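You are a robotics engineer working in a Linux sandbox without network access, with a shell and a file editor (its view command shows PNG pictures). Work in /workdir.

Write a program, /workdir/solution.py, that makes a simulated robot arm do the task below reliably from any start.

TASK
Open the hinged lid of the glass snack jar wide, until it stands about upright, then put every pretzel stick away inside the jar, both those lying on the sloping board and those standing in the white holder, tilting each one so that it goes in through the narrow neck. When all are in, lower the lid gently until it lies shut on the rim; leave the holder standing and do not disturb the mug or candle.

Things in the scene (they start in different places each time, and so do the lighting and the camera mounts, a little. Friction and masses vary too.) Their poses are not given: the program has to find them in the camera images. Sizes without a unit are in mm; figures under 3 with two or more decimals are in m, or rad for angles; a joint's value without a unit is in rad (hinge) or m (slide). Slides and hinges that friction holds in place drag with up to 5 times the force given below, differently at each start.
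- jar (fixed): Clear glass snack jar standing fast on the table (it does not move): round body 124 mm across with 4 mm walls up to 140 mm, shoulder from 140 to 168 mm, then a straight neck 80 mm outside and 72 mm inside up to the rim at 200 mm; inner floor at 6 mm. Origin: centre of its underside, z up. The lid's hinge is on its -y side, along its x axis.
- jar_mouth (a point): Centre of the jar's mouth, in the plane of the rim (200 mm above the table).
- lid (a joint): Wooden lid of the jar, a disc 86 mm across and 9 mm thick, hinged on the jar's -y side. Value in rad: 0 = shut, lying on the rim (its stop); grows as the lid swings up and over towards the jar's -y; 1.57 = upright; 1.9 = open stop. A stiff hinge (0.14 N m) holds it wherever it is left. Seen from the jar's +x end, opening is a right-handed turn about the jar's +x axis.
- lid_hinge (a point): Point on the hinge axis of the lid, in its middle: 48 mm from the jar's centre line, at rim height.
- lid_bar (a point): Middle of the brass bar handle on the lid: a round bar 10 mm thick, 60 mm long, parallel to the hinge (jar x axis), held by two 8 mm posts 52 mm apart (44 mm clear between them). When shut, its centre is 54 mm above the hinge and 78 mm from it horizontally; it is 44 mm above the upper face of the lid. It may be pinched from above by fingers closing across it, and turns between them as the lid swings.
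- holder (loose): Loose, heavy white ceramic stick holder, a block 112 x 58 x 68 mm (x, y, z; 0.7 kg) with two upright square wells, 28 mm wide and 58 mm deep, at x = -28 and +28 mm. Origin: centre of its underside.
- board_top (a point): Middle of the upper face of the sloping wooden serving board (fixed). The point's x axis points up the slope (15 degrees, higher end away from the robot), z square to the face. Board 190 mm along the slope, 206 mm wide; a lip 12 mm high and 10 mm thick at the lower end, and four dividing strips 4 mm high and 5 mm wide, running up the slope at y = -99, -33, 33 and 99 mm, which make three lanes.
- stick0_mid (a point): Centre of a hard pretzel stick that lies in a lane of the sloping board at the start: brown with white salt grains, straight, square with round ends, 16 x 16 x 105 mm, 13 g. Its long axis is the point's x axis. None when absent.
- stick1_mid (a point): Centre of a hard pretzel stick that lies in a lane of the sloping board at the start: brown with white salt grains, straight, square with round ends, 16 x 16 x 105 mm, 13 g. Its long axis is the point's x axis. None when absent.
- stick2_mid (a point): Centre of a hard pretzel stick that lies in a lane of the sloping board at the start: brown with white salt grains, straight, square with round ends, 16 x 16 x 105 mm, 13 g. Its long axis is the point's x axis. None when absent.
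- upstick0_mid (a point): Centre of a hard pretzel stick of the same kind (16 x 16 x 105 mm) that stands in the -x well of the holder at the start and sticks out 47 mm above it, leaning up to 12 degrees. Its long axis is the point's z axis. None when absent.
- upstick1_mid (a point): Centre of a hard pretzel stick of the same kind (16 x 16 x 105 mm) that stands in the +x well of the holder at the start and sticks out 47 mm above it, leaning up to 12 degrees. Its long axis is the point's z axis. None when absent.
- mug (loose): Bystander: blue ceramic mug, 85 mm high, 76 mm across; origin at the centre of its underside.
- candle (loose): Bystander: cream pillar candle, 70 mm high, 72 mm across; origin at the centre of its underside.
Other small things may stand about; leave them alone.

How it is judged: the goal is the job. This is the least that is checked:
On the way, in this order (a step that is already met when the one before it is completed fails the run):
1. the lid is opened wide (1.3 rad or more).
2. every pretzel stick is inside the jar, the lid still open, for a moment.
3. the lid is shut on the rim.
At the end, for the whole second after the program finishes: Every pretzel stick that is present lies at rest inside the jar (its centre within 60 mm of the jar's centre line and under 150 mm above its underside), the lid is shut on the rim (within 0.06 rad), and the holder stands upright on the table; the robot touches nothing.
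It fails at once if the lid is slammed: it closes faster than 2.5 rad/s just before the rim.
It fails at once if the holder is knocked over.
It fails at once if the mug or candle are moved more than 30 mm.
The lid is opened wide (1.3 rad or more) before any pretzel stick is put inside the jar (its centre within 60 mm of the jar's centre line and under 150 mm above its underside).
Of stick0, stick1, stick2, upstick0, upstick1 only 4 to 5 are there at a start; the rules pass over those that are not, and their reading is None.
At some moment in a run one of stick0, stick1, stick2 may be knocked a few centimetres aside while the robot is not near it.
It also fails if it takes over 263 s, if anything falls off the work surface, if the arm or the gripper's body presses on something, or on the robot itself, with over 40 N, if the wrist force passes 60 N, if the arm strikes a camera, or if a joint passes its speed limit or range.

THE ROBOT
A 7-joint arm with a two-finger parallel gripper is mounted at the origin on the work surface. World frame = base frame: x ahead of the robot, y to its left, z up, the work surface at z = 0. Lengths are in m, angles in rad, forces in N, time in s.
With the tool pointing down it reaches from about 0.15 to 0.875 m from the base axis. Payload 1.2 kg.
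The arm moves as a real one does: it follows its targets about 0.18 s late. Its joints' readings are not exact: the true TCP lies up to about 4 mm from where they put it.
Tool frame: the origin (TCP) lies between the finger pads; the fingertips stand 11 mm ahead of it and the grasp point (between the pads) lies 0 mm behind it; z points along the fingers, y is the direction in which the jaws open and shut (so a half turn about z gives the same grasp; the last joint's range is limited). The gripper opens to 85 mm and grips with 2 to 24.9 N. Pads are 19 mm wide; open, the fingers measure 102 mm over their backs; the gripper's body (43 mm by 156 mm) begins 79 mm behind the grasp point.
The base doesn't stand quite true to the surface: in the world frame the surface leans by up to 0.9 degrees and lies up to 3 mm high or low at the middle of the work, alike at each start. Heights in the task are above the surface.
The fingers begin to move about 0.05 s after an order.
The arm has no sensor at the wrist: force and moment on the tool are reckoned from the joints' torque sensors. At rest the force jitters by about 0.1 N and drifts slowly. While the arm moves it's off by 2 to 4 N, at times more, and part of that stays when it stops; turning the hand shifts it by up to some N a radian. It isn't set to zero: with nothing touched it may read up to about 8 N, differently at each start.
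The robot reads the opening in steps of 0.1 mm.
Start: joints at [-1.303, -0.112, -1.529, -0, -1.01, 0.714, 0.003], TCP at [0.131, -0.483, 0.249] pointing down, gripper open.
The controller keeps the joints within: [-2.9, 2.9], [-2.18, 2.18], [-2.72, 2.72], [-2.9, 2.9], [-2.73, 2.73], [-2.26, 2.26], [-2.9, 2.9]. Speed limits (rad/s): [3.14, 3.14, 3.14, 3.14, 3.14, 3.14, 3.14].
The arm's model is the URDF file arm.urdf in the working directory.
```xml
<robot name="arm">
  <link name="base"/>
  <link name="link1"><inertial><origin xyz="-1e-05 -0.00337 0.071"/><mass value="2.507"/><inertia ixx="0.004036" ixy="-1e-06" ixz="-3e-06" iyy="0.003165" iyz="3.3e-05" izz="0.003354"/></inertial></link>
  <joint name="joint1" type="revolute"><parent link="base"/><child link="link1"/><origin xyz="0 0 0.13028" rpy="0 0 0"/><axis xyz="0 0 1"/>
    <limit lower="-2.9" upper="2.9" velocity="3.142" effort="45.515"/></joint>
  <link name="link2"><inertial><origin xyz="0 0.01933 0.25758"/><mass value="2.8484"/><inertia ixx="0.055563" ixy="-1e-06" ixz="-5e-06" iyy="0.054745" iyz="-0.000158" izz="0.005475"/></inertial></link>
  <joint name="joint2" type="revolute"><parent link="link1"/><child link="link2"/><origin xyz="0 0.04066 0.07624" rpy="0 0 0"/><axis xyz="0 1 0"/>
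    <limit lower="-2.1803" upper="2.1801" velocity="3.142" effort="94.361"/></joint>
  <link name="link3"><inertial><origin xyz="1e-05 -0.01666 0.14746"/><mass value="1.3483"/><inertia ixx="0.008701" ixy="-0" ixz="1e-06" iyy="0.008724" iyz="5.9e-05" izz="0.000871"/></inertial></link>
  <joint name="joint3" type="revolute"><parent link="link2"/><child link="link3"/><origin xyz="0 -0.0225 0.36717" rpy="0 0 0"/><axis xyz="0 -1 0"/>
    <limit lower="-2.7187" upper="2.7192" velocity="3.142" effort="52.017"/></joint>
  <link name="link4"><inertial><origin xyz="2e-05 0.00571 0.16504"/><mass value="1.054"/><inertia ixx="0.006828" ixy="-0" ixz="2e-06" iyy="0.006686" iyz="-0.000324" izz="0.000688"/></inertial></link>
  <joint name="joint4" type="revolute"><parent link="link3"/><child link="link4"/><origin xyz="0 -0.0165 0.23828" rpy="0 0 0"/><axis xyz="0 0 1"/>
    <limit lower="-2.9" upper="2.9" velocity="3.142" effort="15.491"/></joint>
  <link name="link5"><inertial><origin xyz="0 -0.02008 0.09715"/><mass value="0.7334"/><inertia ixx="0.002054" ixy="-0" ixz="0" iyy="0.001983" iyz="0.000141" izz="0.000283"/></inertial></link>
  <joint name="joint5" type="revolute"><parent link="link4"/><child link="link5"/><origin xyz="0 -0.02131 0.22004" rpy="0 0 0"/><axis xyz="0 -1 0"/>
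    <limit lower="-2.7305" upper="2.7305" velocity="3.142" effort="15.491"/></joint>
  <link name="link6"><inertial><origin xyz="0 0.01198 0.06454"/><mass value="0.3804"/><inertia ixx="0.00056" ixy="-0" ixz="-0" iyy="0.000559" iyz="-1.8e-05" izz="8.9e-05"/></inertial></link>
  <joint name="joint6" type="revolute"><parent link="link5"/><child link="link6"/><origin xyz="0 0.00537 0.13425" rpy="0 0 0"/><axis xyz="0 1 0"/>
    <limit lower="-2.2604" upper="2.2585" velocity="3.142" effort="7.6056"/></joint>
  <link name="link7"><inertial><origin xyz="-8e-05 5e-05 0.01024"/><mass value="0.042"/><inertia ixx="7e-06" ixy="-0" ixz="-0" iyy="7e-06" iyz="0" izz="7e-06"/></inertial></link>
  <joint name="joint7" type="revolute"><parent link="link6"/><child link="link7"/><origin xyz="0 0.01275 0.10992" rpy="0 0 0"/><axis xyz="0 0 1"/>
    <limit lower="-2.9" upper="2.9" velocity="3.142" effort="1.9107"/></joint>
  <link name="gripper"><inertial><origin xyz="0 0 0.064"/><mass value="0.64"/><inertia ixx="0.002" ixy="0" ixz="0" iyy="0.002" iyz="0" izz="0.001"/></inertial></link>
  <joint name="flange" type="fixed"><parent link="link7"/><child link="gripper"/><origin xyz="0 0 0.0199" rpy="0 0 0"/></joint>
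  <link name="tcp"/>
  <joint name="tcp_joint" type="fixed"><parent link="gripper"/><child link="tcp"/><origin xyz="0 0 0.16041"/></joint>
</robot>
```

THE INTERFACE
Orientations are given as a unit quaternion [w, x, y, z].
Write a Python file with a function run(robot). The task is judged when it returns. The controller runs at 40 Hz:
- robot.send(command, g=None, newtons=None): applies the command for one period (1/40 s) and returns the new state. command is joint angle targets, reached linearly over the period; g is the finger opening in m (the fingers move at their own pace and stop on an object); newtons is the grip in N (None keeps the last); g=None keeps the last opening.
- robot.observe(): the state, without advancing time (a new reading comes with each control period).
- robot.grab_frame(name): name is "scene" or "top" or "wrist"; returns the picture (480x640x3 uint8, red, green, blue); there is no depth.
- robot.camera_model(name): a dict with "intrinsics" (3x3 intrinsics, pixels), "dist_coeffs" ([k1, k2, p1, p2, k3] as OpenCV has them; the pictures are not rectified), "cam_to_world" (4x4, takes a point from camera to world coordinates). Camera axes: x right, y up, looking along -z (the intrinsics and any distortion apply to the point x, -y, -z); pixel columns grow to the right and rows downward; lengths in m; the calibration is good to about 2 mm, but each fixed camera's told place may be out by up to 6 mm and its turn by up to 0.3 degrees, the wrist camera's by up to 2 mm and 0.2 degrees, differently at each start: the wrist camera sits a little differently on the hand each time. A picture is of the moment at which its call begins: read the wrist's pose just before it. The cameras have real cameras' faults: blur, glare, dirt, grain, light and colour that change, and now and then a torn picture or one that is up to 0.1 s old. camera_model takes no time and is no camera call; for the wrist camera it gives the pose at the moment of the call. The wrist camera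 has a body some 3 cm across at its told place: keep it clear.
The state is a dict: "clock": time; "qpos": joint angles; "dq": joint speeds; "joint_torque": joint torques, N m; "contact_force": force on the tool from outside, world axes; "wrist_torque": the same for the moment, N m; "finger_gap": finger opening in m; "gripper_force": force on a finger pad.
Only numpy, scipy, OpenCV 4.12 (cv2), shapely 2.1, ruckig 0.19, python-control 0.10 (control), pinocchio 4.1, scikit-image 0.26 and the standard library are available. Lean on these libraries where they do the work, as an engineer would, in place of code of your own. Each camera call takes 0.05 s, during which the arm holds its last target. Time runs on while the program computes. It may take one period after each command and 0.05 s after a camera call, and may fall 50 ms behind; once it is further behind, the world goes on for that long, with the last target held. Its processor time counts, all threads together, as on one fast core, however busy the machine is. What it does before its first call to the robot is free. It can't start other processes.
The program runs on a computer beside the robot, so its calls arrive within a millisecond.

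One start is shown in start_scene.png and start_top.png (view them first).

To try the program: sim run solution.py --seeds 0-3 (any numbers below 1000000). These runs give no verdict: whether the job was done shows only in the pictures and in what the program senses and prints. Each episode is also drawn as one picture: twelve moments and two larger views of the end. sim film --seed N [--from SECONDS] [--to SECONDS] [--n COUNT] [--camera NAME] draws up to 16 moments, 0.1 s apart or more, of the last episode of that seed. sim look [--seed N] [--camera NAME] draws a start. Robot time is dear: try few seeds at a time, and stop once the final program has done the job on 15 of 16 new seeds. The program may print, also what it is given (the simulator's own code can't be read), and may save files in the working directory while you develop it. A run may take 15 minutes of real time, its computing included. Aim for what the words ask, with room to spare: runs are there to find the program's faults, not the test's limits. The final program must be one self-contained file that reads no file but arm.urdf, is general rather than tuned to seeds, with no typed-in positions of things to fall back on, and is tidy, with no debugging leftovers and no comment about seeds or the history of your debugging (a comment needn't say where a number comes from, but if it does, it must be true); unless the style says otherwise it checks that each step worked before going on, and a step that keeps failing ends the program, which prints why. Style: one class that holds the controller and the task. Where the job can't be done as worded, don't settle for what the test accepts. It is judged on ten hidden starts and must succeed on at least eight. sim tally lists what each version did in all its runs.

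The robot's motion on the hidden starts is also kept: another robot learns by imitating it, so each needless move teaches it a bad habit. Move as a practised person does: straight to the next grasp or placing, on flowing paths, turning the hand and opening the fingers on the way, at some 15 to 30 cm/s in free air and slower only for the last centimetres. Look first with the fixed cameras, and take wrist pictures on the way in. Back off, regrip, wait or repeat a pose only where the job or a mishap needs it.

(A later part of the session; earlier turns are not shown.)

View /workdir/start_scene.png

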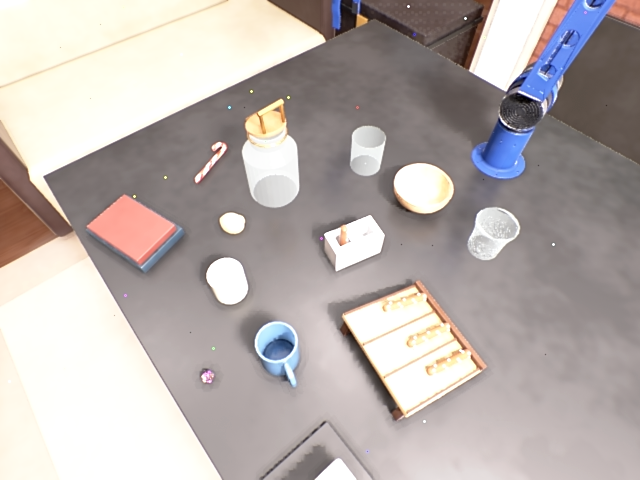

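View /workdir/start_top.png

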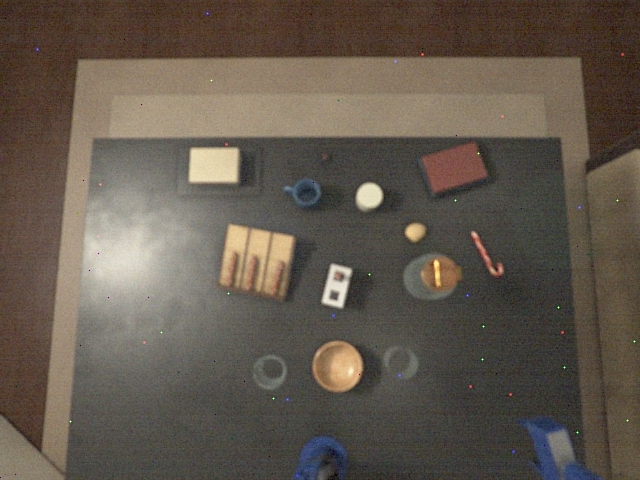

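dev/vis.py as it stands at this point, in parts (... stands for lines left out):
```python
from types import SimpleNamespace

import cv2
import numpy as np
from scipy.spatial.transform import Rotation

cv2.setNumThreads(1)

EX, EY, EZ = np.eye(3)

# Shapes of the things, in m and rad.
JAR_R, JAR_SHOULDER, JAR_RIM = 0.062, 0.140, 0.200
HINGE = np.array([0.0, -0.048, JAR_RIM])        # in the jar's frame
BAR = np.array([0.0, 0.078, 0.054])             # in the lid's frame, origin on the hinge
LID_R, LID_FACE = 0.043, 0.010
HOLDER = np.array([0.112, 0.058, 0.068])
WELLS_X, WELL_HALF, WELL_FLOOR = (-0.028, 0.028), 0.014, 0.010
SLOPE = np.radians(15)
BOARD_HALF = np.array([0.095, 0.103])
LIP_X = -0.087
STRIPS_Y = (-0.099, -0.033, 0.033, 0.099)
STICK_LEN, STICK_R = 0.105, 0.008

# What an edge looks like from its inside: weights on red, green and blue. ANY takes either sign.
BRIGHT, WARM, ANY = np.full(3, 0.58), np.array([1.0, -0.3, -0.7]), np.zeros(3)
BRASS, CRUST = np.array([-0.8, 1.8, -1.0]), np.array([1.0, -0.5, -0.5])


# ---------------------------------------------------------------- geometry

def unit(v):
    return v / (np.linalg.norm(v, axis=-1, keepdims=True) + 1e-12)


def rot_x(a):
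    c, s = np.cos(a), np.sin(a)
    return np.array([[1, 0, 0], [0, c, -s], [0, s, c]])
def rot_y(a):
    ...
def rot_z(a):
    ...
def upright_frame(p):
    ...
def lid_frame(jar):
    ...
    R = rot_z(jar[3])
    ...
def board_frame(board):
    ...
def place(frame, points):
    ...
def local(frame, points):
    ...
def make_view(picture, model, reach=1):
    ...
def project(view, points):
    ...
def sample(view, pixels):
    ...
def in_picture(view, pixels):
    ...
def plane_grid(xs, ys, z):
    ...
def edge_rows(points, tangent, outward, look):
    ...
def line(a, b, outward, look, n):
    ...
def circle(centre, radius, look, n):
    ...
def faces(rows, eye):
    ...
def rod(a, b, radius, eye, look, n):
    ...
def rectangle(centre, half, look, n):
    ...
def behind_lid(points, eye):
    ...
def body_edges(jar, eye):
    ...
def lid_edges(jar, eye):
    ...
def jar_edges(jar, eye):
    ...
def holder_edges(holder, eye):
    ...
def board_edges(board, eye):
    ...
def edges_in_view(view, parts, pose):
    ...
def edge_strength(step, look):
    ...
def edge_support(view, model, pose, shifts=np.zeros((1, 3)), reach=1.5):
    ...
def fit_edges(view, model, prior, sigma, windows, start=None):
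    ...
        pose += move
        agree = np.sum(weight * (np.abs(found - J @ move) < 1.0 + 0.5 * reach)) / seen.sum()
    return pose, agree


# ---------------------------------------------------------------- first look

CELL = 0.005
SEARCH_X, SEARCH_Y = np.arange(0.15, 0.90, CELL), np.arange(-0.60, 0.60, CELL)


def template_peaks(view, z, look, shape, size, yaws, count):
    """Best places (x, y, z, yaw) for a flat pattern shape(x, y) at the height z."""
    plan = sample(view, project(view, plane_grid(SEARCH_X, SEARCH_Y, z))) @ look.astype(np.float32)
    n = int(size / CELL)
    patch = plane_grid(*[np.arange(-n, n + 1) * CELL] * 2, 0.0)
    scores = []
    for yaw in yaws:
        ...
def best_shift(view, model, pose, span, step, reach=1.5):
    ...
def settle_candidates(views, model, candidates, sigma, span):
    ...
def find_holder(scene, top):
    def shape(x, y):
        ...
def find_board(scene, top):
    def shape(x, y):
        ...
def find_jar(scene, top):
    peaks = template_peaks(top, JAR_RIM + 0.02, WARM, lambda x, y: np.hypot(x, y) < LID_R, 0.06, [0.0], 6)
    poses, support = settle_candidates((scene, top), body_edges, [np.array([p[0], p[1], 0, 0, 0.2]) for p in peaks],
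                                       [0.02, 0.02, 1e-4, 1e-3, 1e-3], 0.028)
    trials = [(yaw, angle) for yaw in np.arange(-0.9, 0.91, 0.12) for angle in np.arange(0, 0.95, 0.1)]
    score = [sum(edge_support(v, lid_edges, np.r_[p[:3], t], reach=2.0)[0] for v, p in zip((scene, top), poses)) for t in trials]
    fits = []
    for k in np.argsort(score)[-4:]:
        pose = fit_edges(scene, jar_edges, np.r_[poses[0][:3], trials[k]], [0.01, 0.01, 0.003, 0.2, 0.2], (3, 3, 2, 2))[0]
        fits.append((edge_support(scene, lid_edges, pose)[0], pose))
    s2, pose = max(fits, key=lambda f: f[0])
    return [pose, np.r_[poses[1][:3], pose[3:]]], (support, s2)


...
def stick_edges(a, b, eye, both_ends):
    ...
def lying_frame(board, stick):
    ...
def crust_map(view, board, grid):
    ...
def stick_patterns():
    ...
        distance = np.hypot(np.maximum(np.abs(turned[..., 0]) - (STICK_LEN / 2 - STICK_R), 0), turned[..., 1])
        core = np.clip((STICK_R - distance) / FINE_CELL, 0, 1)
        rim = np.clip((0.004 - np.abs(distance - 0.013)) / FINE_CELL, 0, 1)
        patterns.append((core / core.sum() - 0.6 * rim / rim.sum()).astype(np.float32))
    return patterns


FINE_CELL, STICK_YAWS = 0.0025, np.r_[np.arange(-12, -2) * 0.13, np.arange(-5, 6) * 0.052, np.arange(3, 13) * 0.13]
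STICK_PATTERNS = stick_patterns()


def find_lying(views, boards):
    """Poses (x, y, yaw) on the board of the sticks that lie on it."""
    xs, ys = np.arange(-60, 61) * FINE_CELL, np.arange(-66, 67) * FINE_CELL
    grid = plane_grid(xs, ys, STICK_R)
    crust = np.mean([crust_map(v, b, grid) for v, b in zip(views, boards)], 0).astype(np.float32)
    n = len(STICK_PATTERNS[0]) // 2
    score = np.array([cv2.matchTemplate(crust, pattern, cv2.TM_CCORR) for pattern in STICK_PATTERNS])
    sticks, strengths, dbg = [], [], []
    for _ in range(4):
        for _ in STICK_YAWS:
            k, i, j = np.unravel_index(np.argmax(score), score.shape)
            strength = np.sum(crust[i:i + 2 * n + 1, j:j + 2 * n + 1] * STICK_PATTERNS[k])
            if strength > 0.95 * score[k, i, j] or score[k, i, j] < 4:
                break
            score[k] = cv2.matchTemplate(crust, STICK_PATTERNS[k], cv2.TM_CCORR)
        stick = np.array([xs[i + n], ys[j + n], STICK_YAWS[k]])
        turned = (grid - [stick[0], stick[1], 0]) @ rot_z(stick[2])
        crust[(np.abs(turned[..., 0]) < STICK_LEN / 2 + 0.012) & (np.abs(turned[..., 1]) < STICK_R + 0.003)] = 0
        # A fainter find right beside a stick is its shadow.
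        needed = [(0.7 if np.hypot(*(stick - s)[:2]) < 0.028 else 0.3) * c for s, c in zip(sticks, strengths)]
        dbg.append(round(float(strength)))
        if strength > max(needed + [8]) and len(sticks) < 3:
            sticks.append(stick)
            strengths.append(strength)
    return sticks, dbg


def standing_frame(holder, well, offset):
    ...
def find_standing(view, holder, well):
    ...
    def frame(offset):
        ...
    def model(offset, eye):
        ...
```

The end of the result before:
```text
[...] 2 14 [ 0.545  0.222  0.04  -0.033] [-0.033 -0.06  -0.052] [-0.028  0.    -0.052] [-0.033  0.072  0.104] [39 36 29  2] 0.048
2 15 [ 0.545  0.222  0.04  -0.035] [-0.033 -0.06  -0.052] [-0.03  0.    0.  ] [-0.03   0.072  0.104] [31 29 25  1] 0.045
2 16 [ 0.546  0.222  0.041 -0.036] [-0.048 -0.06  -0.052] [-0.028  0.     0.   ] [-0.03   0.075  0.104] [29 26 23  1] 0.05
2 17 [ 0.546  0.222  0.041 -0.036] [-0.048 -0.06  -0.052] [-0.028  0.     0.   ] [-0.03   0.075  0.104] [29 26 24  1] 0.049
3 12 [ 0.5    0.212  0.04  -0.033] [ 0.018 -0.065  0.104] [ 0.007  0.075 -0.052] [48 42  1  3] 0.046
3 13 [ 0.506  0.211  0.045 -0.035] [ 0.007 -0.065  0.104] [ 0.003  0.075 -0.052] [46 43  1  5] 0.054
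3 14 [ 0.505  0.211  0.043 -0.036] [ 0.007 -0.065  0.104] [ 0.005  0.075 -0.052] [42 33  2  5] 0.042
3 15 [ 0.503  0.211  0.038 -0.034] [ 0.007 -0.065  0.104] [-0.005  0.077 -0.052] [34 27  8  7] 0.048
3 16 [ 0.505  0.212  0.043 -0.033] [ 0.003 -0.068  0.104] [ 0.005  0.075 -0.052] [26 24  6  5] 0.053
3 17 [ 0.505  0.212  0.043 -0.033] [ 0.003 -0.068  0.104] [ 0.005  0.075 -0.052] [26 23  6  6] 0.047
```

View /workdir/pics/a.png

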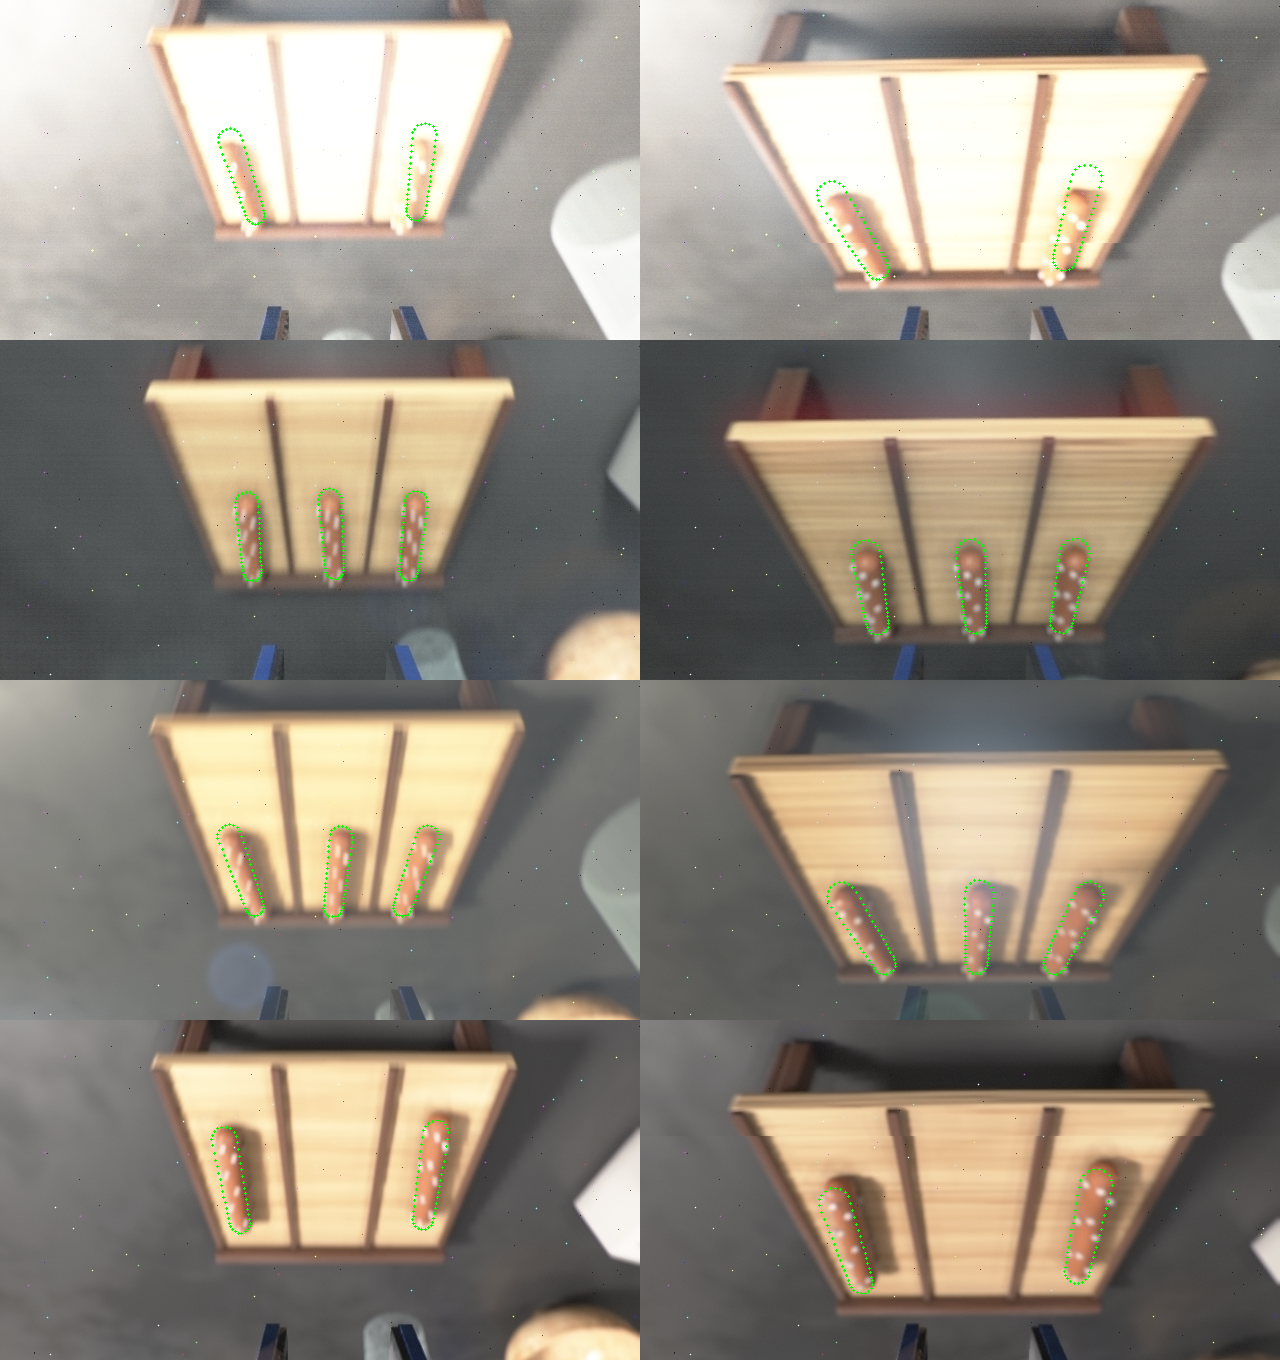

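```bash
cd /workdir/dev; python - <<'E'
s=open('vis.py').read()
s='''"""Opens the snack jar, puts the pretzel sticks from the holder and the board into it, and shuts it.

The fixed cameras find the jar, the holder and the board by fitting the edges of their known shapes.
Wrist pictures taken on the way in correct each grasp while the arm keeps moving.
"""
'''+s.replace("import numpy as np\n","import numpy as np\nimport pinocchio as pin\n")
s=s.replace("\nSK=1.5\n","\n").replace("SK * salt","1.5 * salt")
s=s.replace("FINE_CELL, STICK_YAWS = 0.0025, np.r_[np.arange(-12, -2) * 0.13, np.arange(-5, 6) * 0.052, np.arange(3, 13) * 0.13]\n","")
s=s.replace("CELL = 0.005\nSEARCH_X, SEARCH_Y = np.arange(0.15, 0.90, CELL), np.arange(-0.60, 0.60, CELL)\n\n\n","")
s=s.replace("""

# ---------------------------------------------------------------- geometry""","""
# Search grids.
CELL, FINE_CELL = 0.005, 0.0025
SEARCH_X, SEARCH_Y = np.arange(0.15, 0.90, CELL), np.arange(-0.60, 0.60, CELL)
STICK_YAWS = np.r_[np.arange(-12, -2) * 0.13, np.arange(-5, 6) * 0.052, np.arange(3, 13) * 0.13]

# Motion.
DT = 1 / 40
FREE_SPEED, NEAR_SPEED, LAST_SPEED = 0.28, 0.16, 0.08       # m/s
TURN_SPEED, JOINT_SPEED = 1.2, 2.2                          # rad/s
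SMOOTHING = 11                                              # control periods
DOWN = np.diag([-1.0, 1.0, -1.0])                           # fingers down, wrist camera towards +x
LID_OPEN = 1.6
BAR_OPENING, STICK_OPENING = 0.036, 0.038
BAR_GRIP, STICK_GRIP = 20.0, 14.0                           # N
TRIES = 3


# ---------------------------------------------------------------- geometry""")
a=s.index("def refine_lying") if "def refine_lying" in s else None
s=s.replace("sticks, strengths, dbg = [], [], []","sticks, strengths = [], []").replace("        dbg.append(round(float(strength)))\n","").replace("return sticks, dbg","return sticks").replace("needed + [8]","needed + [9]")
s=s.replace("(0.7 if np.hypot(*(stick - s)[:2]) < 0.028 else 0.3)","(0.6 if np.hypot(*(stick - s)[:2]) < 0.032 else 0.25)")
s=s.replace('''    s2, pose = max(fits, key=lambda f: f[0])
    return [pose, np.r_[poses[1][:3], pose[3:]]], (support, s2)''','''    pose = max(fits, key=lambda f: f[0])[1]
    return [pose, np.r_[poses[1][:3], pose[3:]]], support''')
s+=open('mot.py').read()
s+='''

def hand_spheres(opening, stick=None):
    """Centres (tool frame) and radii of spheres that outline the hand and the stick it carries."""
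    half = opening / 2
    points = [(x, side * (half + back), z) for x in (-0.0095, 0.0095) for side in (-1, 1)
              for back, z in ((0.008, 0.011), (0.010, -0.012), (0.018, -0.035), (0.020, -0.055), (0.037, -0.066))]
    points += [(x, y, z) for x in (-0.0215, 0.0215) for y in np.linspace(-0.078, 0.078, 7) for z in (-0.079, -0.105, -0.135)]
    points += [(0, y, z) for y in (-0.078, 0.078) for z in (-0.079, -0.105, -0.135)]
    spheres = np.r_[np.c_[points, np.zeros(len(points))], [[-0.084, 0.006, -0.140, 0.022]]]
    if stick is not None:
        shaft = stick.tip - np.linspace(STICK_R, STICK_LEN - STICK_R, 7)[:, None] * stick.axis
        spheres = np.r_[spheres, np.c_[shaft, np.full(7, STICK_R)]]
    return spheres[:, :3], spheres[:, 3]


def jar_clearance(jar, points, turns, spheres):
    """For each tool pose, the least distance between the spheres and the jar's wall, lid and handle."""
    centres = np.einsum("pij,sj->psi", turns, spheres[0]) + points[:, None]
    p = local(upright_frame(jar), centres)
    r, z = np.hypot(p[..., 0], p[..., 1]), p[..., 2]
    wall = np.interp(z, [JAR_SHOULDER, 0.168], [JAR_R - 0.002, 0.039])
    glass = np.hypot(np.abs(r - wall), np.maximum(z - JAR_RIM, 0)) - 0.003
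    p = local(lid_frame(jar), centres)
    disc = np.hypot(np.maximum(np.hypot(p[..., 0], p[..., 1] + HINGE[1]) - LID_R, 0),
                    np.maximum(np.abs(p[..., 2] - LID_FACE / 2) - LID_FACE / 2, 0))
    handle = np.linalg.norm(p - np.clip(p, [-0.026, BAR[1], LID_FACE], [0.026, BAR[1], BAR[2]]), axis=-1) - 0.005
    return np.min(np.minimum(np.minimum(glass, disc), handle) - spheres[1], axis=1)


def first_clear(options, clearance, wanted):
    """The first option with the wanted clearance, or failing that the one with the most."""
    tried = []
    for option in options:
        tried.append((clearance(option), option))
        if tried[-1][0] >= wanted:
            break
    return max(tried, key=lambda t: t[0])[1]


# ---------------------------------------------------------------- the robot and its task

class SnackJarTask:
    def __init__(self, robot):
        self.model = pin.buildModelFromUrdf("arm.urdf")
        self.data = self.model.createData()
        self.tcp = self.model.getFrameId("tcp")
        self.robot = robot
        self.state = robot.observe()
        self.q = np.array(self.state["qpos"])
        self.point, self.R = self.forward(self.q)       # commanded tool pose
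        self.opening, self.grip = None, BAR_GRIP
        self.way_out = 0.02 * EZ                        # straight move that frees the hand from where it is
        self.jar = self.holder = self.board = None
        self.board_in_scene = self.holder_in_scene = None
        self.fits = {"jar": [], "holder": [], "board": []}
        self.standing, self.lying = [], []
        self.stowed = 0

    # ------------------------------------------------------------ arm

    def forward(self, q):
        pin.framesForwardKinematics(self.model, self.data, q)
        pose = self.data.oMf[self.tcp]
        return pose.translation.copy(), pose.rotation.copy()

    def inverse(self, point, R):
        """Joint angles near the last command. The spare freedom shares the wrist's bend between two joints."""
        q = self.q.copy()
        q[4:6] -= 0.02 * (q[4] + q[5])
        for _ in range(3):
            at, turn = self.forward(q)
            J = pin.computeFrameJacobian(self.model, self.data, q, self.tcp, pin.LOCAL_WORLD_ALIGNED)
            q += J.T @ np.linalg.solve(J @ J.T + 1e-4 * np.eye(6), np.r_[point - at, pin.log3(R @ turn.T)])
        return np.clip(q, self.model.lowerPositionLimit + 0.05, self.model.upperPositionLimit - 0.05)

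    def tick(self):
        self.state = self.robot.send(self.q, self.opening, self.grip)

    def command(self, point, R):
        q = self.inverse(point, R)
        steps = int(np.abs(q - self.q).max() / (JOINT_SPEED * DT)) + 1
        for self.q in np.linspace(self.q, q, steps + 1)[1:]:
            self.tick()
        self.point, self.R = point, R

    def actual_point(self):
        return self.forward(np.array(self.state["qpos"]))[0]

    def force(self):
        return np.array(self.state["contact_force"])

    def move(self, waypoints, look=None, look_at=(), blocked=None):
        """Follows a flowing path. Returns False if blocked() stopped it.

        At each distance look_at from the end, look() may return a better last waypoint,
        towards which the rest of the path then bends.
        """
        points, turns = plan_path(self.point, self.R, waypoints)
        left = np.r_[np.cumsum(np.linalg.norm(np.diff(points, axis=0), axis=1)[::-1])[::-1], 0]
        look_at = list(look_at)
        wanted, eased, bend = np.zeros((3, 6))
        i = 0
        while i < len(points):
            if look_at and left[i] < look_at[0]:
                look_at.pop(0)
                goal = look()
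                if goal is not None:
                    wanted = np.r_[goal.point - points[-1], pin.log3(goal.R @ turns[-1].T)]
            eased += np.clip(0.3 * (wanted - eased), *np.outer([-1, 1], [0.004] * 3 + [0.03] * 3))
            bend += 0.35 * (eased - bend)
            self.command(points[i] + bend[:3], pin.exp3(bend[3:]) @ turns[i])
            if blocked is not None and blocked():
                self.command(self.actual_point(), self.R)
                return False
            if np.linalg.norm((wanted - bend) * ([1] * 3 + [0.05] * 3)) < 0.0005 + 0.3 * left[i]:
                i += 1
        return True

    def settle(self, tolerance):
        for _ in range(16):
            if np.linalg.norm(self.actual_point() - self.point) < tolerance:
                return
            self.tick()

    def bump_guard(self, limit=12.0):
        """A test for a sudden push on the tool."""
        forces = []

        def bumped():
            forces.append(self.force())
            return np.linalg.norm(forces[-1] - np.median(forces[-24:], axis=0)) > limit
        return bumped

    def route(self, goal, way_in, straight, stick=None):
        """Waypoints of the lowest arc that clears the jar, ending with a straight run along -way_in."""
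        spheres = hand_spheres(self.opening, stick)

        def arc(height):
            out = self.point + self.way_out * max(1.0, (height - self.point[2]) / self.way_out[2])
            entry = goal.point + way_in * max(straight, (height - goal.point[2]) / way_in[2])
            out_blend = min(np.linalg.norm(out - self.point) - 0.45 * np.linalg.norm(self.way_out), 0.11)
            return [waypoint(self.point + 0.3 * self.way_out, self.R, NEAR_SPEED),
                    waypoint(out, self.R, FREE_SPEED, out_blend),
                    waypoint(entry, goal.R, FREE_SPEED, min(np.linalg.norm(entry - goal.point) - 0.55 * straight, 0.11)),
                    waypoint(goal.point + 0.5 * straight * way_in, goal.R, 0.2),
                    waypoint(goal.point + 0.02 * way_in, goal.R, NEAR_SPEED),
                    waypoint(goal.point, goal.R, goal.speed)]

        def margin(waypoints):
            points, turns = (a[::2] for a in plan_path(self.point, self.R, waypoints))
            from_ends = np.minimum(np.linalg.norm(points - points[0], axis=1), np.linalg.norm(points - points[-1], axis=1))
            return np.min(jar_clearance(self.jar, points, turns, spheres) - np.minimum(0.3 * from_ends, 0.022))
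        return first_clear((arc(h) for h in np.arange(0.2, 0.5, 0.025)), margin, 0.0)

    # ------------------------------------------------------------ gripper

    def pinch(self, newtons, narrowest, widest):
        """Closes the fingers. Returns whether they stopped on something of the expected width."""
        self.settle(0.004)
        self.opening, self.grip = 0.0, newtons
        gaps = []
        for _ in range(40):
            self.tick()
            gaps.append(self.state["finger_gap"])
            if len(gaps) > 5 and gaps[-3] - gaps[-1] < 0.0004 and (self.state["gripper_force"] > 0.5 * newtons or gaps[-1] < 0.002):
                break
        return narrowest < gaps[-1] < widest

    def release(self, opening):
        self.opening = opening
        for _ in range(20):
            self.tick()
            if self.state["finger_gap"] > opening - 0.008:
                break

    # ------------------------------------------------------------ cameras

    def fixed_view(self, name):
        pictures = np.sort([self.robot.grab_frame(name) for _ in range(3)], axis=0)
        return make_view(pictures[1], self.robot.camera_model(name))

    def wrist_fit(self, name, model, sigma):
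        """Takes a wrist picture and updates the named thing's pose. Returns the view and the pose that fits it.

        The kept pose is a median, because a picture can be late and so belong to an earlier place of the hand.
        """
        camera = self.robot.camera_model("wrist")
        view = make_view(self.robot.grab_frame("wrist"), camera, reach=2)
        prior = getattr(self, name)
        start = best_shift(view, model, prior, 0.015, 0.003, reach=3.0)[0]
        pose, agree = fit_edges(view, model, prior, sigma, (12, 8, 5, 4), start)
        if agree < 0.3:
            return view, None
        self.fits[name].append(pose)
        setattr(self, name, np.median(self.fits[name][-5:], axis=0))
        return view, pose

    def survey(self):
        """Finds the jar, the holder, the board and the sticks with the fixed cameras."""
        for _ in range(TRIES):
            views = self.fixed_view("scene"), self.fixed_view("top")
            (jars, jar_support), (holders, holder_support), (boards, board_support) = (
                find(*views) for find in (find_jar, find_holder, find_board))
            if min(jar_support + 0.15, holder_support, board_support) < 0.55:
                continue
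            self.jar, self.holder, self.board = jars[0], holders[0], boards[0]
            self.holder_in_scene, self.board_in_scene = holders[0], boards[0]
            self.standing = [well for well in (0, 1) if find_standing(views[0], holders[0], well)[1] > 30]
            self.lying = find_lying(views, boards)
            if len(self.standing) + len(self.lying) >= 4:
                return
        if self.jar is None:
            raise RuntimeError("the jar, the holder and the board were not all found")

    # ------------------------------------------------------------ lid

    def bar_waypoint(self, angle, speed):
        bar = place(lid_frame(np.r_[self.jar[:4], angle]), BAR)
        return waypoint(bar - 0.002 * EZ, hand(self.jar[3]), speed, 0.01)

    def grasp_bar(self):
        def look():
            self.wrist_fit("jar", jar_edges, [0.01, 0.01, 0.002, 0.05, 0.05])
            return self.bar_waypoint(self.jar[4], LAST_SPEED)

        for _ in range(TRIES):
            self.opening = BAR_OPENING
            path = self.route(self.bar_waypoint(self.jar[4], LAST_SPEED), EZ, 0.09)
            arrived = self.move(path, look, (0.09, 0.06, 0.035), self.bump_guard())
            self.way_out = 0.05 * EZ
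            if arrived and self.pinch(BAR_GRIP, 0.007, 0.014):
                return
            self.release(BAR_OPENING)
        raise RuntimeError("the lid's bar could not be grasped")

    def set_lid_angle(self, angle):
        self.jar[4] = angle
        for pose in self.fits["jar"]:
            pose[4] = angle

    def open_lid(self):
        self.grasp_bar()
        self.move([self.bar_waypoint(a, 0.11) for a in np.linspace(self.jar[4], LID_OPEN, 14)[1:]])
        self.settle(0.003)
        held = self.state["finger_gap"] > 0.007
        self.release(BAR_OPENING)
        self.set_lid_angle(LID_OPEN)

    def shut_lid(self):
        self.grasp_bar()
        self.move([self.bar_waypoint(a, 0.11 if a > 0.2 else 0.03) for a in np.linspace(self.jar[4], -0.06, 18)[1:]])
        self.settle(0.001)
        self.release(BAR_OPENING)
        self.move([waypoint(self.point + 0.06 * EZ, self.R, NEAR_SPEED)])
        self.settle(0.003)

    # ------------------------------------------------------------ sticks

    def clear_grasp(self, grasps):
        """The first of the grasps at which the hand can come straight down without touching the jar."""
        spheres = hand_spheres(STICK_OPENING)
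        heights = np.arange(0, 0.16, 0.015)[:, None] * EZ

        def clearance(grasp):
            return jar_clearance(self.jar, grasp.point + heights, np.array([grasp.R] * len(heights)), spheres).min()
        return first_clear(grasps, clearance, 0.014)

    @staticmethod
    def stick_grasp(point, R, tip, axis, style):
        """A waypoint that also tells where the stick's leading tip and axis lie in the tool frame."""
        grasp = waypoint(point, R, LAST_SPEED)
        grasp.tip, grasp.axis, grasp.style = local((R, point), tip), axis @ R, style
        return grasp

    def standing_grasp(self, well, offset, turn):
        R, end = standing_frame(self.holder, well, offset)
        return self.stick_grasp(end - 0.012 * R[:, 2], hand(self.holder[3] + turn),
                                end - (STICK_LEN - STICK_R) * R[:, 2], -R[:, 2], turn)

    def lying_grasp(self, stick, style):
        """Grasp near the stick's upper end, the fingers slanting towards its lower end."""
        slant, roll = style
        frame = lying_frame(self.board, stick)
        R = frame[0] @ rot_x(roll) @ rot_y(slant) @ DOWN
        point, normal = place(frame, 0.020 * EX), frame[0][:, 2]
        reach = STICK_OPENING / 2 + 0.008
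        tips = local(board_frame(self.board), place((R, point), [(x, y, 0.011) for x in (-0.0095, 0.0095) for y in (-reach, reach)]))
        over_strip = any(tips[:, 1].min() - 0.005 < y < tips[:, 1].max() + 0.005 for y in STRIPS_Y)
        point = point + normal * ((0.0055 if over_strip else 0.003) - tips[:, 2].min())
        return self.stick_grasp(point, R, place(frame, -STICK_LEN / 2 * EX), -frame[0][:, 0], style)

    def take(self, grasp, look):
        """Goes for a stick. Returns whether the fingers hold it."""
        self.opening = STICK_OPENING
        self.move(self.route(grasp, EZ, 0.16), look, (0.125, 0.085, 0.05), self.bump_guard())
        self.way_out = 0.13 * EZ
        if self.pinch(STICK_GRIP, 0.012, 0.026):
            return True
        self.release(STICK_OPENING)
        return False

    def take_standing(self, well):
        grasp = self.clear_grasp(self.standing_grasp(well, np.zeros(2), turn) for turn in (0, -np.pi / 2, np.pi / 2))
        offsets = []

        def look():
            nonlocal grasp
            view, holder = self.wrist_fit("holder", holder_edges, [0.01, 0.01, 0.001, 0.1])
            if holder is not None:
                offsets.append(find_standing(view, holder, well)[0])
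                grasp = self.standing_grasp(well, np.median(offsets + [np.zeros(2)] * (len(offsets) < 3), axis=0), grasp.style)
            return grasp
        return grasp if self.take(grasp, look) else None

    def take_lying(self, index):
        styles = [(0.70, 0.0), (0.70, 0.2), (0.70, -0.2), (0.85, 0.0), (0.40, 0.3), (0.40, -0.3)]
        grasp = self.clear_grasp(self.lying_grasp(self.lying[index], style) for style in styles)
        sightings = []

        def look():
            nonlocal grasp
            view, board = self.wrist_fit("board", board_edges, [0.01, 0.01, 0.01, 0.1])
            sticks = [] if board is None else find_lying([view], [board])
            if sticks:
                sightings.append(min(sticks, key=lambda s: np.hypot(*(s - self.lying[index])[:2])))
                self.lying[index] = np.median(sightings, axis=0)
                grasp = self.clear_grasp(self.lying_grasp(self.lying[index], style) for style in styles)
            return grasp
        return grasp if self.take(grasp, look) else None

    def drop_pose(self, stick):
        """Hand pose that holds the stick a little tilted, with its lower half down the jar's neck."""
        yaw = self.jar[3]
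        slant = np.arctan2(stick.axis[0], stick.axis[2])
        if slant > 0.3:
            heading = min(np.arctan2(self.jar[1], self.jar[0]), yaw - 0.2)
            turns = [hand(heading - more, slant - 0.2) for more in (0, 0.2, 0.4, 0.6)]
        else:
            turns = [rot_z(yaw) @ rot_x(-tilt) @ rot_z(-yaw) @ self.R for tilt in (0.17, 0.25)]
        neck = self.jar[:3] + (JAR_RIM - 0.012) * EZ

        def pose(R, height):
            axis, tip = R @ stick.axis, R @ stick.tip
            beyond = (JAR_RIM + height + tip[2] + self.jar[2] - neck[2]) / axis[2]
            return waypoint(neck + beyond * axis - tip, R, 0.12)
        spheres = hand_spheres(STICK_OPENING, stick)
        return first_clear((pose(R, height) for height in (0.018, 0.028) for R in turns),
                           lambda w: jar_clearance(self.jar, w.point[None], w.R[None], spheres)[0], 0.014)

    def stow(self, stick):
        """Carries the grasped stick into the neck and lets it go. Returns whether it got there."""
        goal = self.drop_pose(stick)
        way_in = -goal.R @ stick.axis
        bumped = self.bump_guard()
        arrived = self.move(self.route(goal, way_in, 0.09, stick), blocked=lambda: bumped() or self.state["finger_gap"] < 0.008)
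        self.way_out = 0.05 * way_in
        if self.state["finger_gap"] < 0.008:
            return False
        if not arrived:
            raise RuntimeError("the hand met something on the way into the jar")
        self.settle(0.006)
        self.release(STICK_OPENING)
        self.stowed += 1
        return True

    def empty_holder(self):
        for well in self.standing:
            for _ in range(TRIES):
                stick = self.take_standing(well)
                if stick is not None and self.stow(stick):
                    break
            else:
                raise RuntimeError("a stick could not be taken from the holder")

    def empty_board(self):
        failures = 0
        while True:
            seen = find_lying([self.fixed_view("scene")], [self.board_in_scene])
            if len(seen) >= len(self.lying):
                self.lying = seen
            if not self.lying:
                return
            index = int(np.argmin([np.linalg.norm(lying_frame(self.board, s)[1] - self.jar[:3]) for s in self.lying]))
            stick = self.take_lying(index)
            if stick is not None and self.stow(stick):
                self.lying.pop(index)
            else:
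                failures += 1
                if failures > TRIES:
                    raise RuntimeError("a stick could not be taken from the board")

    def run(self):
        self.survey()
        self.open_lid()
        self.empty_holder()
        self.empty_board()
        self.shut_lid()
        print(f"Done: {self.stowed} sticks are in the jar and the lid is shut.")


def run(robot):
    try:
        SnackJarTask(robot).run()
    except RuntimeError as reason:
        print("Stopped:", reason)
'''
open('../solution.py','w').write(s)
E
cat > tail.py <<'E'

# ---- development wrapper
import pickle, hashlib
_L=dict(log=[],pics=[],ev=[])
class _R:
    def __init__(s,r): s.r=r
    def observe(s): return s.r.observe()
    def camera_model(s,n): return s.r.camera_model(n)
    def send(s,q,g=None,n=None):
        st=s.r.send(q,g,n);_L['log'].append((np.array(q),g,st));return st
    def grab_frame(s,n):
        m=s.r.camera_model(n);t=s.r.observe()['clock'];im=s.r.grab_frame(n);_L['pics'].append((n,t,m,im));return im
def _wrap(name):
    f=getattr(SnackJarTask,name)
    def g(self,*a,**k):
        t=self.state['clock'];r=f(self,*a,**k)
        x=r[1] if name=='wrist_fit' else r
        _L['ev'].append((name,t,self.state['clock'],x,a[:1] if name=='wrist_fit' else None,self.state['finger_gap'],self.jar.copy(),[l.copy() for l in self.lying],list(self.standing),self.point.copy()));return r
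    setattr(SnackJarTask,name,g)
for _n in ('survey','wrist_fit','pinch','stow','open_lid','shut_lid','move'): _wrap(_n)
_run=run
def run(robot):
    k=hashlib.md5(np.array(robot.camera_model('top')['cam_to_world']).tobytes()).hexdigest()[:6]
    r=_R(robot)
    try:
        _run(r)
        for _ in range(3): r.grab_frame('scene')
        r.grab_frame('wrist')
    finally:
        pickle.dump(_L,open(f'data/r_{k}.pkl','wb'));print('KEY',k)
E
cat > go.sh <<'E'
#!/bin/bash
cd /workdir; cat solution.py dev/tail.py > dev/dbg.py; sim run dev/dbg.py --seeds $1 > dev/out.txt
python - <<'P'
import re,os
for l in open('dev/out.txt'):
    m=re.match(r'seed (\d+):',l)
    if m: s=m[1]
    m=re.search(r'KEY (\w+)',l)
    if m: os.replace(f'data/r_{m[1]}.pkl',f'data/r{s}.pkl')
    elif 'printed' not in l: print(l.rstrip().replace("peaks (forces smoothed over 0.04 s; joint_speed as a share of its limit)",""))
P
E
cat > ev.py <<'E'
import sys,pickle,numpy as np
np.set_printoptions(precision=4,suppress=True,linewidth=200)
for s in sys.argv[1:]:
    d=pickle.load(open(f'/workdir/data/r{s}.pkl','rb'));print('==',s)
    for n,t0,t1,r,a,gap,jar,ly,st,p in d['ev']:
        print(f'{t0:6.2f} {t1:6.2f} {n:9s}',a[0] if a else '',r,f'gap {gap*1e3:.1f}',*((jar,st,*ly) if n=='survey' else ly if n=='stow' or (a and a[0]=='board') else (p,) if n=='pinch' else ()))
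E
chmod +x go.sh; time ./go.sh 1-2; python ev.py 1 2
```

```text
seed 1: ran (49.18 s, 0.48 s of it while the program computed)
  : {'wrist_N': 15.69, 'joint_speed': 0.39}
    Done: 5 sticks are in the jar and the lid is shut.
seed 2: ran (52.68 s, 0.23 s of it while the program computed)
  : {'wrist_N': 10.16, 'joint_speed': 0.36}
    Stopped: a stick could not be taken from the board
seed 1 drawn, picture: /workdir/pics/film_18_1.png
seed 2 drawn, picture: /workdir/pics/film_18_2.png
2 run
== 1
  0.00   0.00 survey     None gap 84.6 [ 0.5102 -0.2878 -0.0025  0.3863  0.3021] [0, 1] [-0.0325 -0.0025  0.052 ] [-0.0325  0.0625 -0.104 ] [-0.03   -0.0625  0.104 ]
  2.35   2.35 wrist_fit jar [ 0.5078 -0.2808  0.0013  0.4179  1.6   ] gap 36.0
  2.55   2.55 wrist_fit jar [ 0.5082 -0.2807  0.0006  0.3814  1.6   ] gap 36.0
  2.75   2.75 wrist_fit jar [ 0.5078 -0.2811 -0.0006  0.3369  1.6   ] gap 36.0
  0.00   3.30 move       True gap 36.0
  3.30   3.65 pinch      True gap 9.5 [ 0.5046 -0.2728  0.2747]
  3.65   5.00 move       True gap 9.5
  0.00   5.65 open_lid   None gap 30.0
  8.72   8.72 wrist_fit holder [ 0.5282 -0.0183  0.0003 -0.0834] gap 38.0
  8.97   8.97 wrist_fit holder [ 0.5283 -0.0184  0.0007 -0.0844] gap 38.0
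  9.25   9.25 wrist_fit holder [ 0.5286 -0.0186  0.0006 -0.0854] gap 38.0
  5.65   9.88 move       True gap 38.0
  9.88  10.22 pinch      True gap 16.0 [ 0.5022 -0.016   0.0956]
 10.22  12.53 move       True gap 16.0
 10.22  12.75 stow       True gap 30.1 [-0.0325 -0.0025  0.052 ] [-0.0325  0.0625 -0.104 ] [-0.03   -0.0625  0.104 ]
 14.05  14.05 wrist_fit holder [ 0.5283 -0.0168  0.0002 -0.1144] gap 38.0
 14.30  14.30 wrist_fit holder [ 0.5283 -0.0189  0.0009 -0.0825] gap 38.0
 14.55  14.55 wrist_fit holder [ 0.5285 -0.0191  0.0012 -0.0811] gap 38.0
 12.75  15.20 move       True gap 38.0
 15.20  15.55 pinch      True gap 16.0 [ 0.5588 -0.0212  0.0957]
 15.55  17.85 move       True gap 16.0
 15.55  18.07 stow       True gap 30.1 [-0.0325 -0.0025  0.052 ] [-0.0325  0.0625 -0.104 ] [-0.03   -0.0625  0.104 ]
 20.23  20.23 wrist_fit board [ 0.502   0.2347  0.0502 -0.0897] gap 38.0 [-0.03   -0.0025  0.052 ] [-0.0275 -0.0625  0.104 ] [-0.0325  0.0625 -0.104 ]
 20.53  20.53 wrist_fit board [ 0.4968  0.2379  0.0426 -0.0953] gap 38.0 [-0.03   -0.0025  0.052 ] [-0.03  -0.06   0.104] [-0.0325  0.0625 -0.104 ]
 20.81  20.81 wrist_fit board [ 0.4962  0.2377  0.0419 -0.0983] gap 38.0 [-0.03   -0.0025  0.052 ] [-0.0287 -0.0612  0.104 ] [-0.0325  0.0625 -0.104 ]
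 18.07  21.43 move       True gap 38.0
 21.43  21.78 pinch      True gap 15.8 [0.4786 0.1787 0.0599]
 21.78  24.78 move       True gap 15.8
 21.78  25.08 stow       True gap 32.9 [-0.03   -0.0025  0.052 ] [-0.0275 -0.0625  0.104 ] [-0.0325  0.0625 -0.104 ]
 27.56  27.56 wrist_fit board [ 0.5027  0.235   0.0505 -0.0928] gap 38.0 [-0.03    0.0625 -0.104 ] [-0.03   -0.0025  0.052 ]
 27.81  27.81 wrist_fit board [ 0.4971  0.2378  0.0421 -0.0957] gap 38.0 [-0.03    0.0625 -0.104 ] [-0.03   0.     0.052]
 28.06  28.06 wrist_fit board [ 0.4966  0.2376  0.0417 -0.0965] gap 38.0 [-0.03    0.0625 -0.104 ] [-0.03   -0.0013  0.052 ]
 25.08  28.71 move       True gap 38.0
 28.71  29.06 pinch      True gap 15.8 [0.4819 0.2376 0.0588]
 29.06  32.26 move       True gap 15.8
 29.06  32.58 stow       True gap 32.9 [-0.03    0.0625 -0.104 ] [-0.03   -0.0025  0.052 ]
 35.21  35.21 wrist_fit board [ 0.5033  0.2362  0.05   -0.094 ] gap 38.0 [-0.03    0.0625 -0.104 ]
 35.46  35.46 wrist_fit board [ 0.4973  0.2377  0.0412 -0.097 ] gap 38.0 [-0.03    0.0625 -0.052 ]
 35.73  35.73 wrist_fit board [ 0.4974  0.2375  0.0415 -0.0961] gap 38.0 [-0.03    0.0625 -0.052 ]
 32.58  36.36 move       True gap 38.0
 36.36  36.71 pinch      True gap 15.8 [0.4884 0.3002 0.0584]
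 36.71  40.13 move       True gap 15.8
 36.71  40.43 stow       True gap 32.9 [-0.03    0.0625 -0.052 ]
 42.66  42.66 wrist_fit jar [ 0.5063 -0.2802 -0.0011  0.3601  1.6041] gap 36.0
 42.86  42.86 wrist_fit jar [ 0.5063 -0.2803 -0.0017  0.3539  1.6049] gap 36.0
 43.06  43.06 wrist_fit jar [ 0.506  -0.2801 -0.0016  0.3584  1.6105] gap 36.0
 40.43  43.61 move       True gap 36.0
 43.61  43.98 pinch      True gap 9.5 [ 0.543  -0.3783  0.273 ]
 43.98  46.28 move       True gap 9.5
 46.93  47.58 move       True gap 36.0
 40.43  47.68 shut_lid   None gap 36.0
== 2
  0.00   0.00 survey     None gap 84.6 [ 0.5003 -0.0461 -0.0006 -0.3936  0.1483] [0, 1] [-0.0325  0.07    0.052 ] [-0.0325  0.     -0.052 ] [-0.03  -0.06  -0.052]
  2.78   2.78 wrist_fit jar [ 0.5014 -0.0463  0.0013 -0.3445  1.6   ] gap 36.0
  2.98   2.98 wrist_fit jar [ 0.5021 -0.0455  0.0001 -0.3141  1.6   ] gap 36.0
  3.18   3.18 wrist_fit jar [ 0.5019 -0.0456 -0.0017 -0.2453  1.6   ] gap 36.0
  0.00   3.71 move       True gap 36.0
  3.71   4.08 pinch      True gap 9.5 [ 0.5083 -0.0261  0.2637]
  4.08   5.58 move       True gap 9.6
  0.00   6.23 open_lid   None gap 30.0
  8.53   8.53 wrist_fit holder [ 0.5369 -0.2715  0.0018 -0.4397] gap 38.0
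  8.78   8.78 wrist_fit holder [ 0.5372 -0.2716  0.0038 -0.4381] gap 38.0
  9.03   9.03 wrist_fit holder [ 0.537  -0.2716  0.0023 -0.4398] gap 38.0
  6.23   9.68 move       True gap 38.0
  9.68  10.03 pinch      True gap 16.0 [ 0.5137 -0.2605  0.0973]
 10.03  13.01 move       True gap 16.0
 10.03  13.28 stow       True gap 30.1 [-0.0325  0.07    0.052 ] [-0.0325  0.     -0.052 ] [-0.03  -0.06  -0.052]
 14.98  14.98 wrist_fit holder [ 0.5382 -0.2733  0.0005 -0.4369] gap 38.0
 15.23  15.23 wrist_fit holder [ 0.537  -0.2718  0.0024 -0.4366] gap 38.0
 15.51  15.51 wrist_fit holder [ 0.5369 -0.272   0.0027 -0.4323] gap 38.0
 13.28  16.13 move       True gap 38.0
 16.13  16.48 pinch      True gap 15.9 [ 0.5619 -0.2845  0.0974]
 16.48  19.56 move       True gap 15.9
 16.48  19.86 stow       True gap 33.0 [-0.0325  0.07    0.052 ] [-0.0325  0.     -0.052 ] [-0.03  -0.06  -0.052]
 21.16  21.16 wrist_fit board [ 0.547   0.2227  0.0437 -0.0289] gap 38.0 [-0.0225  0.07    0.052 ] [-0.025  -0.0025 -0.052 ] [-0.0275 -0.06   -0.052 ]
 21.41  21.41 wrist_fit board [ 0.5435  0.2241  0.0395 -0.0374] gap 38.0 [-0.0225  0.07    0.052 ] [-0.025  -0.0025 -0.052 ] [-0.03   -0.0575 -0.052 ]
 21.68  21.68 wrist_fit board [ 0.5439  0.224   0.0403 -0.0347] gap 38.0 [-0.0225  0.07    0.052 ] [-0.025  -0.0025 -0.052 ] [-0.0287 -0.0587 -0.052 ]
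 19.86  22.31 move       True gap 38.0
 22.31  22.66 pinch      True gap 15.8 [0.5293 0.1634 0.0577]
 22.66  24.98 move       True gap 15.8
 22.66  25.31 stow       True gap 33.0 [-0.0225  0.07    0.052 ] [-0.025  -0.0025 -0.052 ] [-0.0275 -0.06   -0.052 ]
 26.78  26.78 wrist_fit board [ 0.5428  0.2242  0.0391 -0.0352] gap 38.0 [-0.025  -0.0025 -0.052 ] [-0.0225  0.0675  0.052 ] [ 0.02  -0.1   -0.052]
 27.51  27.51 wrist_fit board [ 0.5464  0.2226  0.0426 -0.0375] gap 38.0 [-0.025  -0.0025 -0.052 ] [-0.0225  0.0675  0.052 ] [-0.03    0.0025 -0.052 ]
 27.76  27.76 wrist_fit board [ 0.5416  0.2234  0.0387 -0.031 ] gap 38.0 [-0.025  -0.0025 -0.052 ] [-0.0225  0.0675  0.052 ] [-0.0287  0.0013 -0.052 ]
 25.31  28.38 move       True gap 38.0
 28.38  28.76 pinch      True gap 15.9 [0.531  0.2234 0.0569]
 28.76  31.16 move       True gap 15.9
 28.76  31.48 stow       True gap 33.0 [-0.025  -0.0025 -0.052 ] [-0.0225  0.0675  0.052 ] [-0.0275  0.     -0.052 ]
 32.96  32.96 wrist_fit board [ 0.5433  0.2236  0.0405 -0.0345] gap 38.0 [-0.0225  0.07    0.052 ] [ 0.015 -0.1   -0.052]
 34.13  34.13 wrist_fit board [ 0.5439  0.2225  0.0391 -0.0323] gap 38.0 [-0.0225  0.07    0.052 ] [-0.03   0.075  0.052]
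 34.38  34.38 wrist_fit board [ 0.5406  0.2213  0.0362 -0.0363] gap 38.0 [-0.0225  0.07    0.052 ] [-0.0275  0.0737  0.078 ]
 31.48  35.01 move       True gap 38.0
 35.01  35.38 pinch      True gap 15.9 [0.5358 0.2975 0.0571]
 35.38  38.01 move       True gap 15.9
 35.38  38.31 stow       True gap 33.0 [-0.0225  0.07    0.052 ] [-0.025   0.0725  0.104 ]
 39.78  39.78 wrist_fit board [ 0.5429  0.2244  0.0391 -0.0358] gap 38.0 [ 0.015 -0.1   -0.052]
 40.03  40.03 wrist_fit board [ 0.5394  0.2255  0.0369 -0.039 ] gap 38.0 [ 0.015 -0.1   -0.052]
 40.31  40.31 wrist_fit board [ 0.5386  0.2253  0.0375 -0.0408] gap 38.0 [ 0.015 -0.1   -0.052]
 38.31  40.93 move       True gap 38.0
 40.93  41.46 pinch      False gap 0.5 [0.5684 0.1206 0.0675]
 42.88  42.88 wrist_fit board [ 0.5423  0.2251  0.0393 -0.0341] gap 38.0 [ 0.0225 -0.0575  0.052 ] [-0.04  -0.1   -0.052]
 43.13  43.13 wrist_fit board [ 0.5439  0.225   0.04   -0.0341] gap 38.0 [ 0.0225 -0.0575  0.052 ] [-0.04  -0.1   -0.052]
 43.38  43.38 wrist_fit board [ 0.5427  0.225   0.0391 -0.0357] gap 38.0 [ 0.0225 -0.0575  0.052 ] [-0.04  -0.1   -0.052]
 41.78  44.03 move       True gap 38.0
 44.03  44.56 pinch      False gap 0.5 [0.5124 0.1243 0.0516]
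 46.11  46.11 wrist_fit board [ 0.5438  0.2248  0.041  -0.0331] gap 38.0 [-0.045 -0.055  0.104] [ 0.0375 -0.1     0.    ]
 46.36  46.36 wrist_fit board [ 0.5391  0.2249  0.0378 -0.0344] gap 38.0 [-0.045 -0.055  0.104] [ 0.0375 -0.1     0.    ]
 46.61  46.61 wrist_fit board [ 0.5457  0.2238  0.0414 -0.0315] gap 38.0 [-0.045 -0.055  0.104] [ 0.0375 -0.1     0.    ]
 44.88  47.26 move       True gap 38.0
 47.26  47.78 pinch      False gap 0.5 [0.5891 0.1234 0.0734]
 49.21  49.21 wrist_fit board [ 0.5436  0.2243  0.0407 -0.0339] gap 38.0 [ 0.05  -0.045  0.156] [-0.02 -0.1   0.  ]
 49.46  49.46 wrist_fit board [ 0.5435  0.2246  0.04   -0.0346] gap 38.0 [ 0.05  -0.045  0.156] [-0.02 -0.1   0.  ]
 49.71  49.71 wrist_fit board [ 0.5419  0.2245  0.0392 -0.0362] gap 38.0 [ 0.05  -0.045  0.156] [-0.02 -0.1   0.  ]
 48.11  50.33 move       True gap 38.0
 50.33  50.86 pinch      False gap 0.5 [0.5352 0.1252 0.0593]

real	2m23.970s
user	0m0.091s
sys	0m0.023s
```

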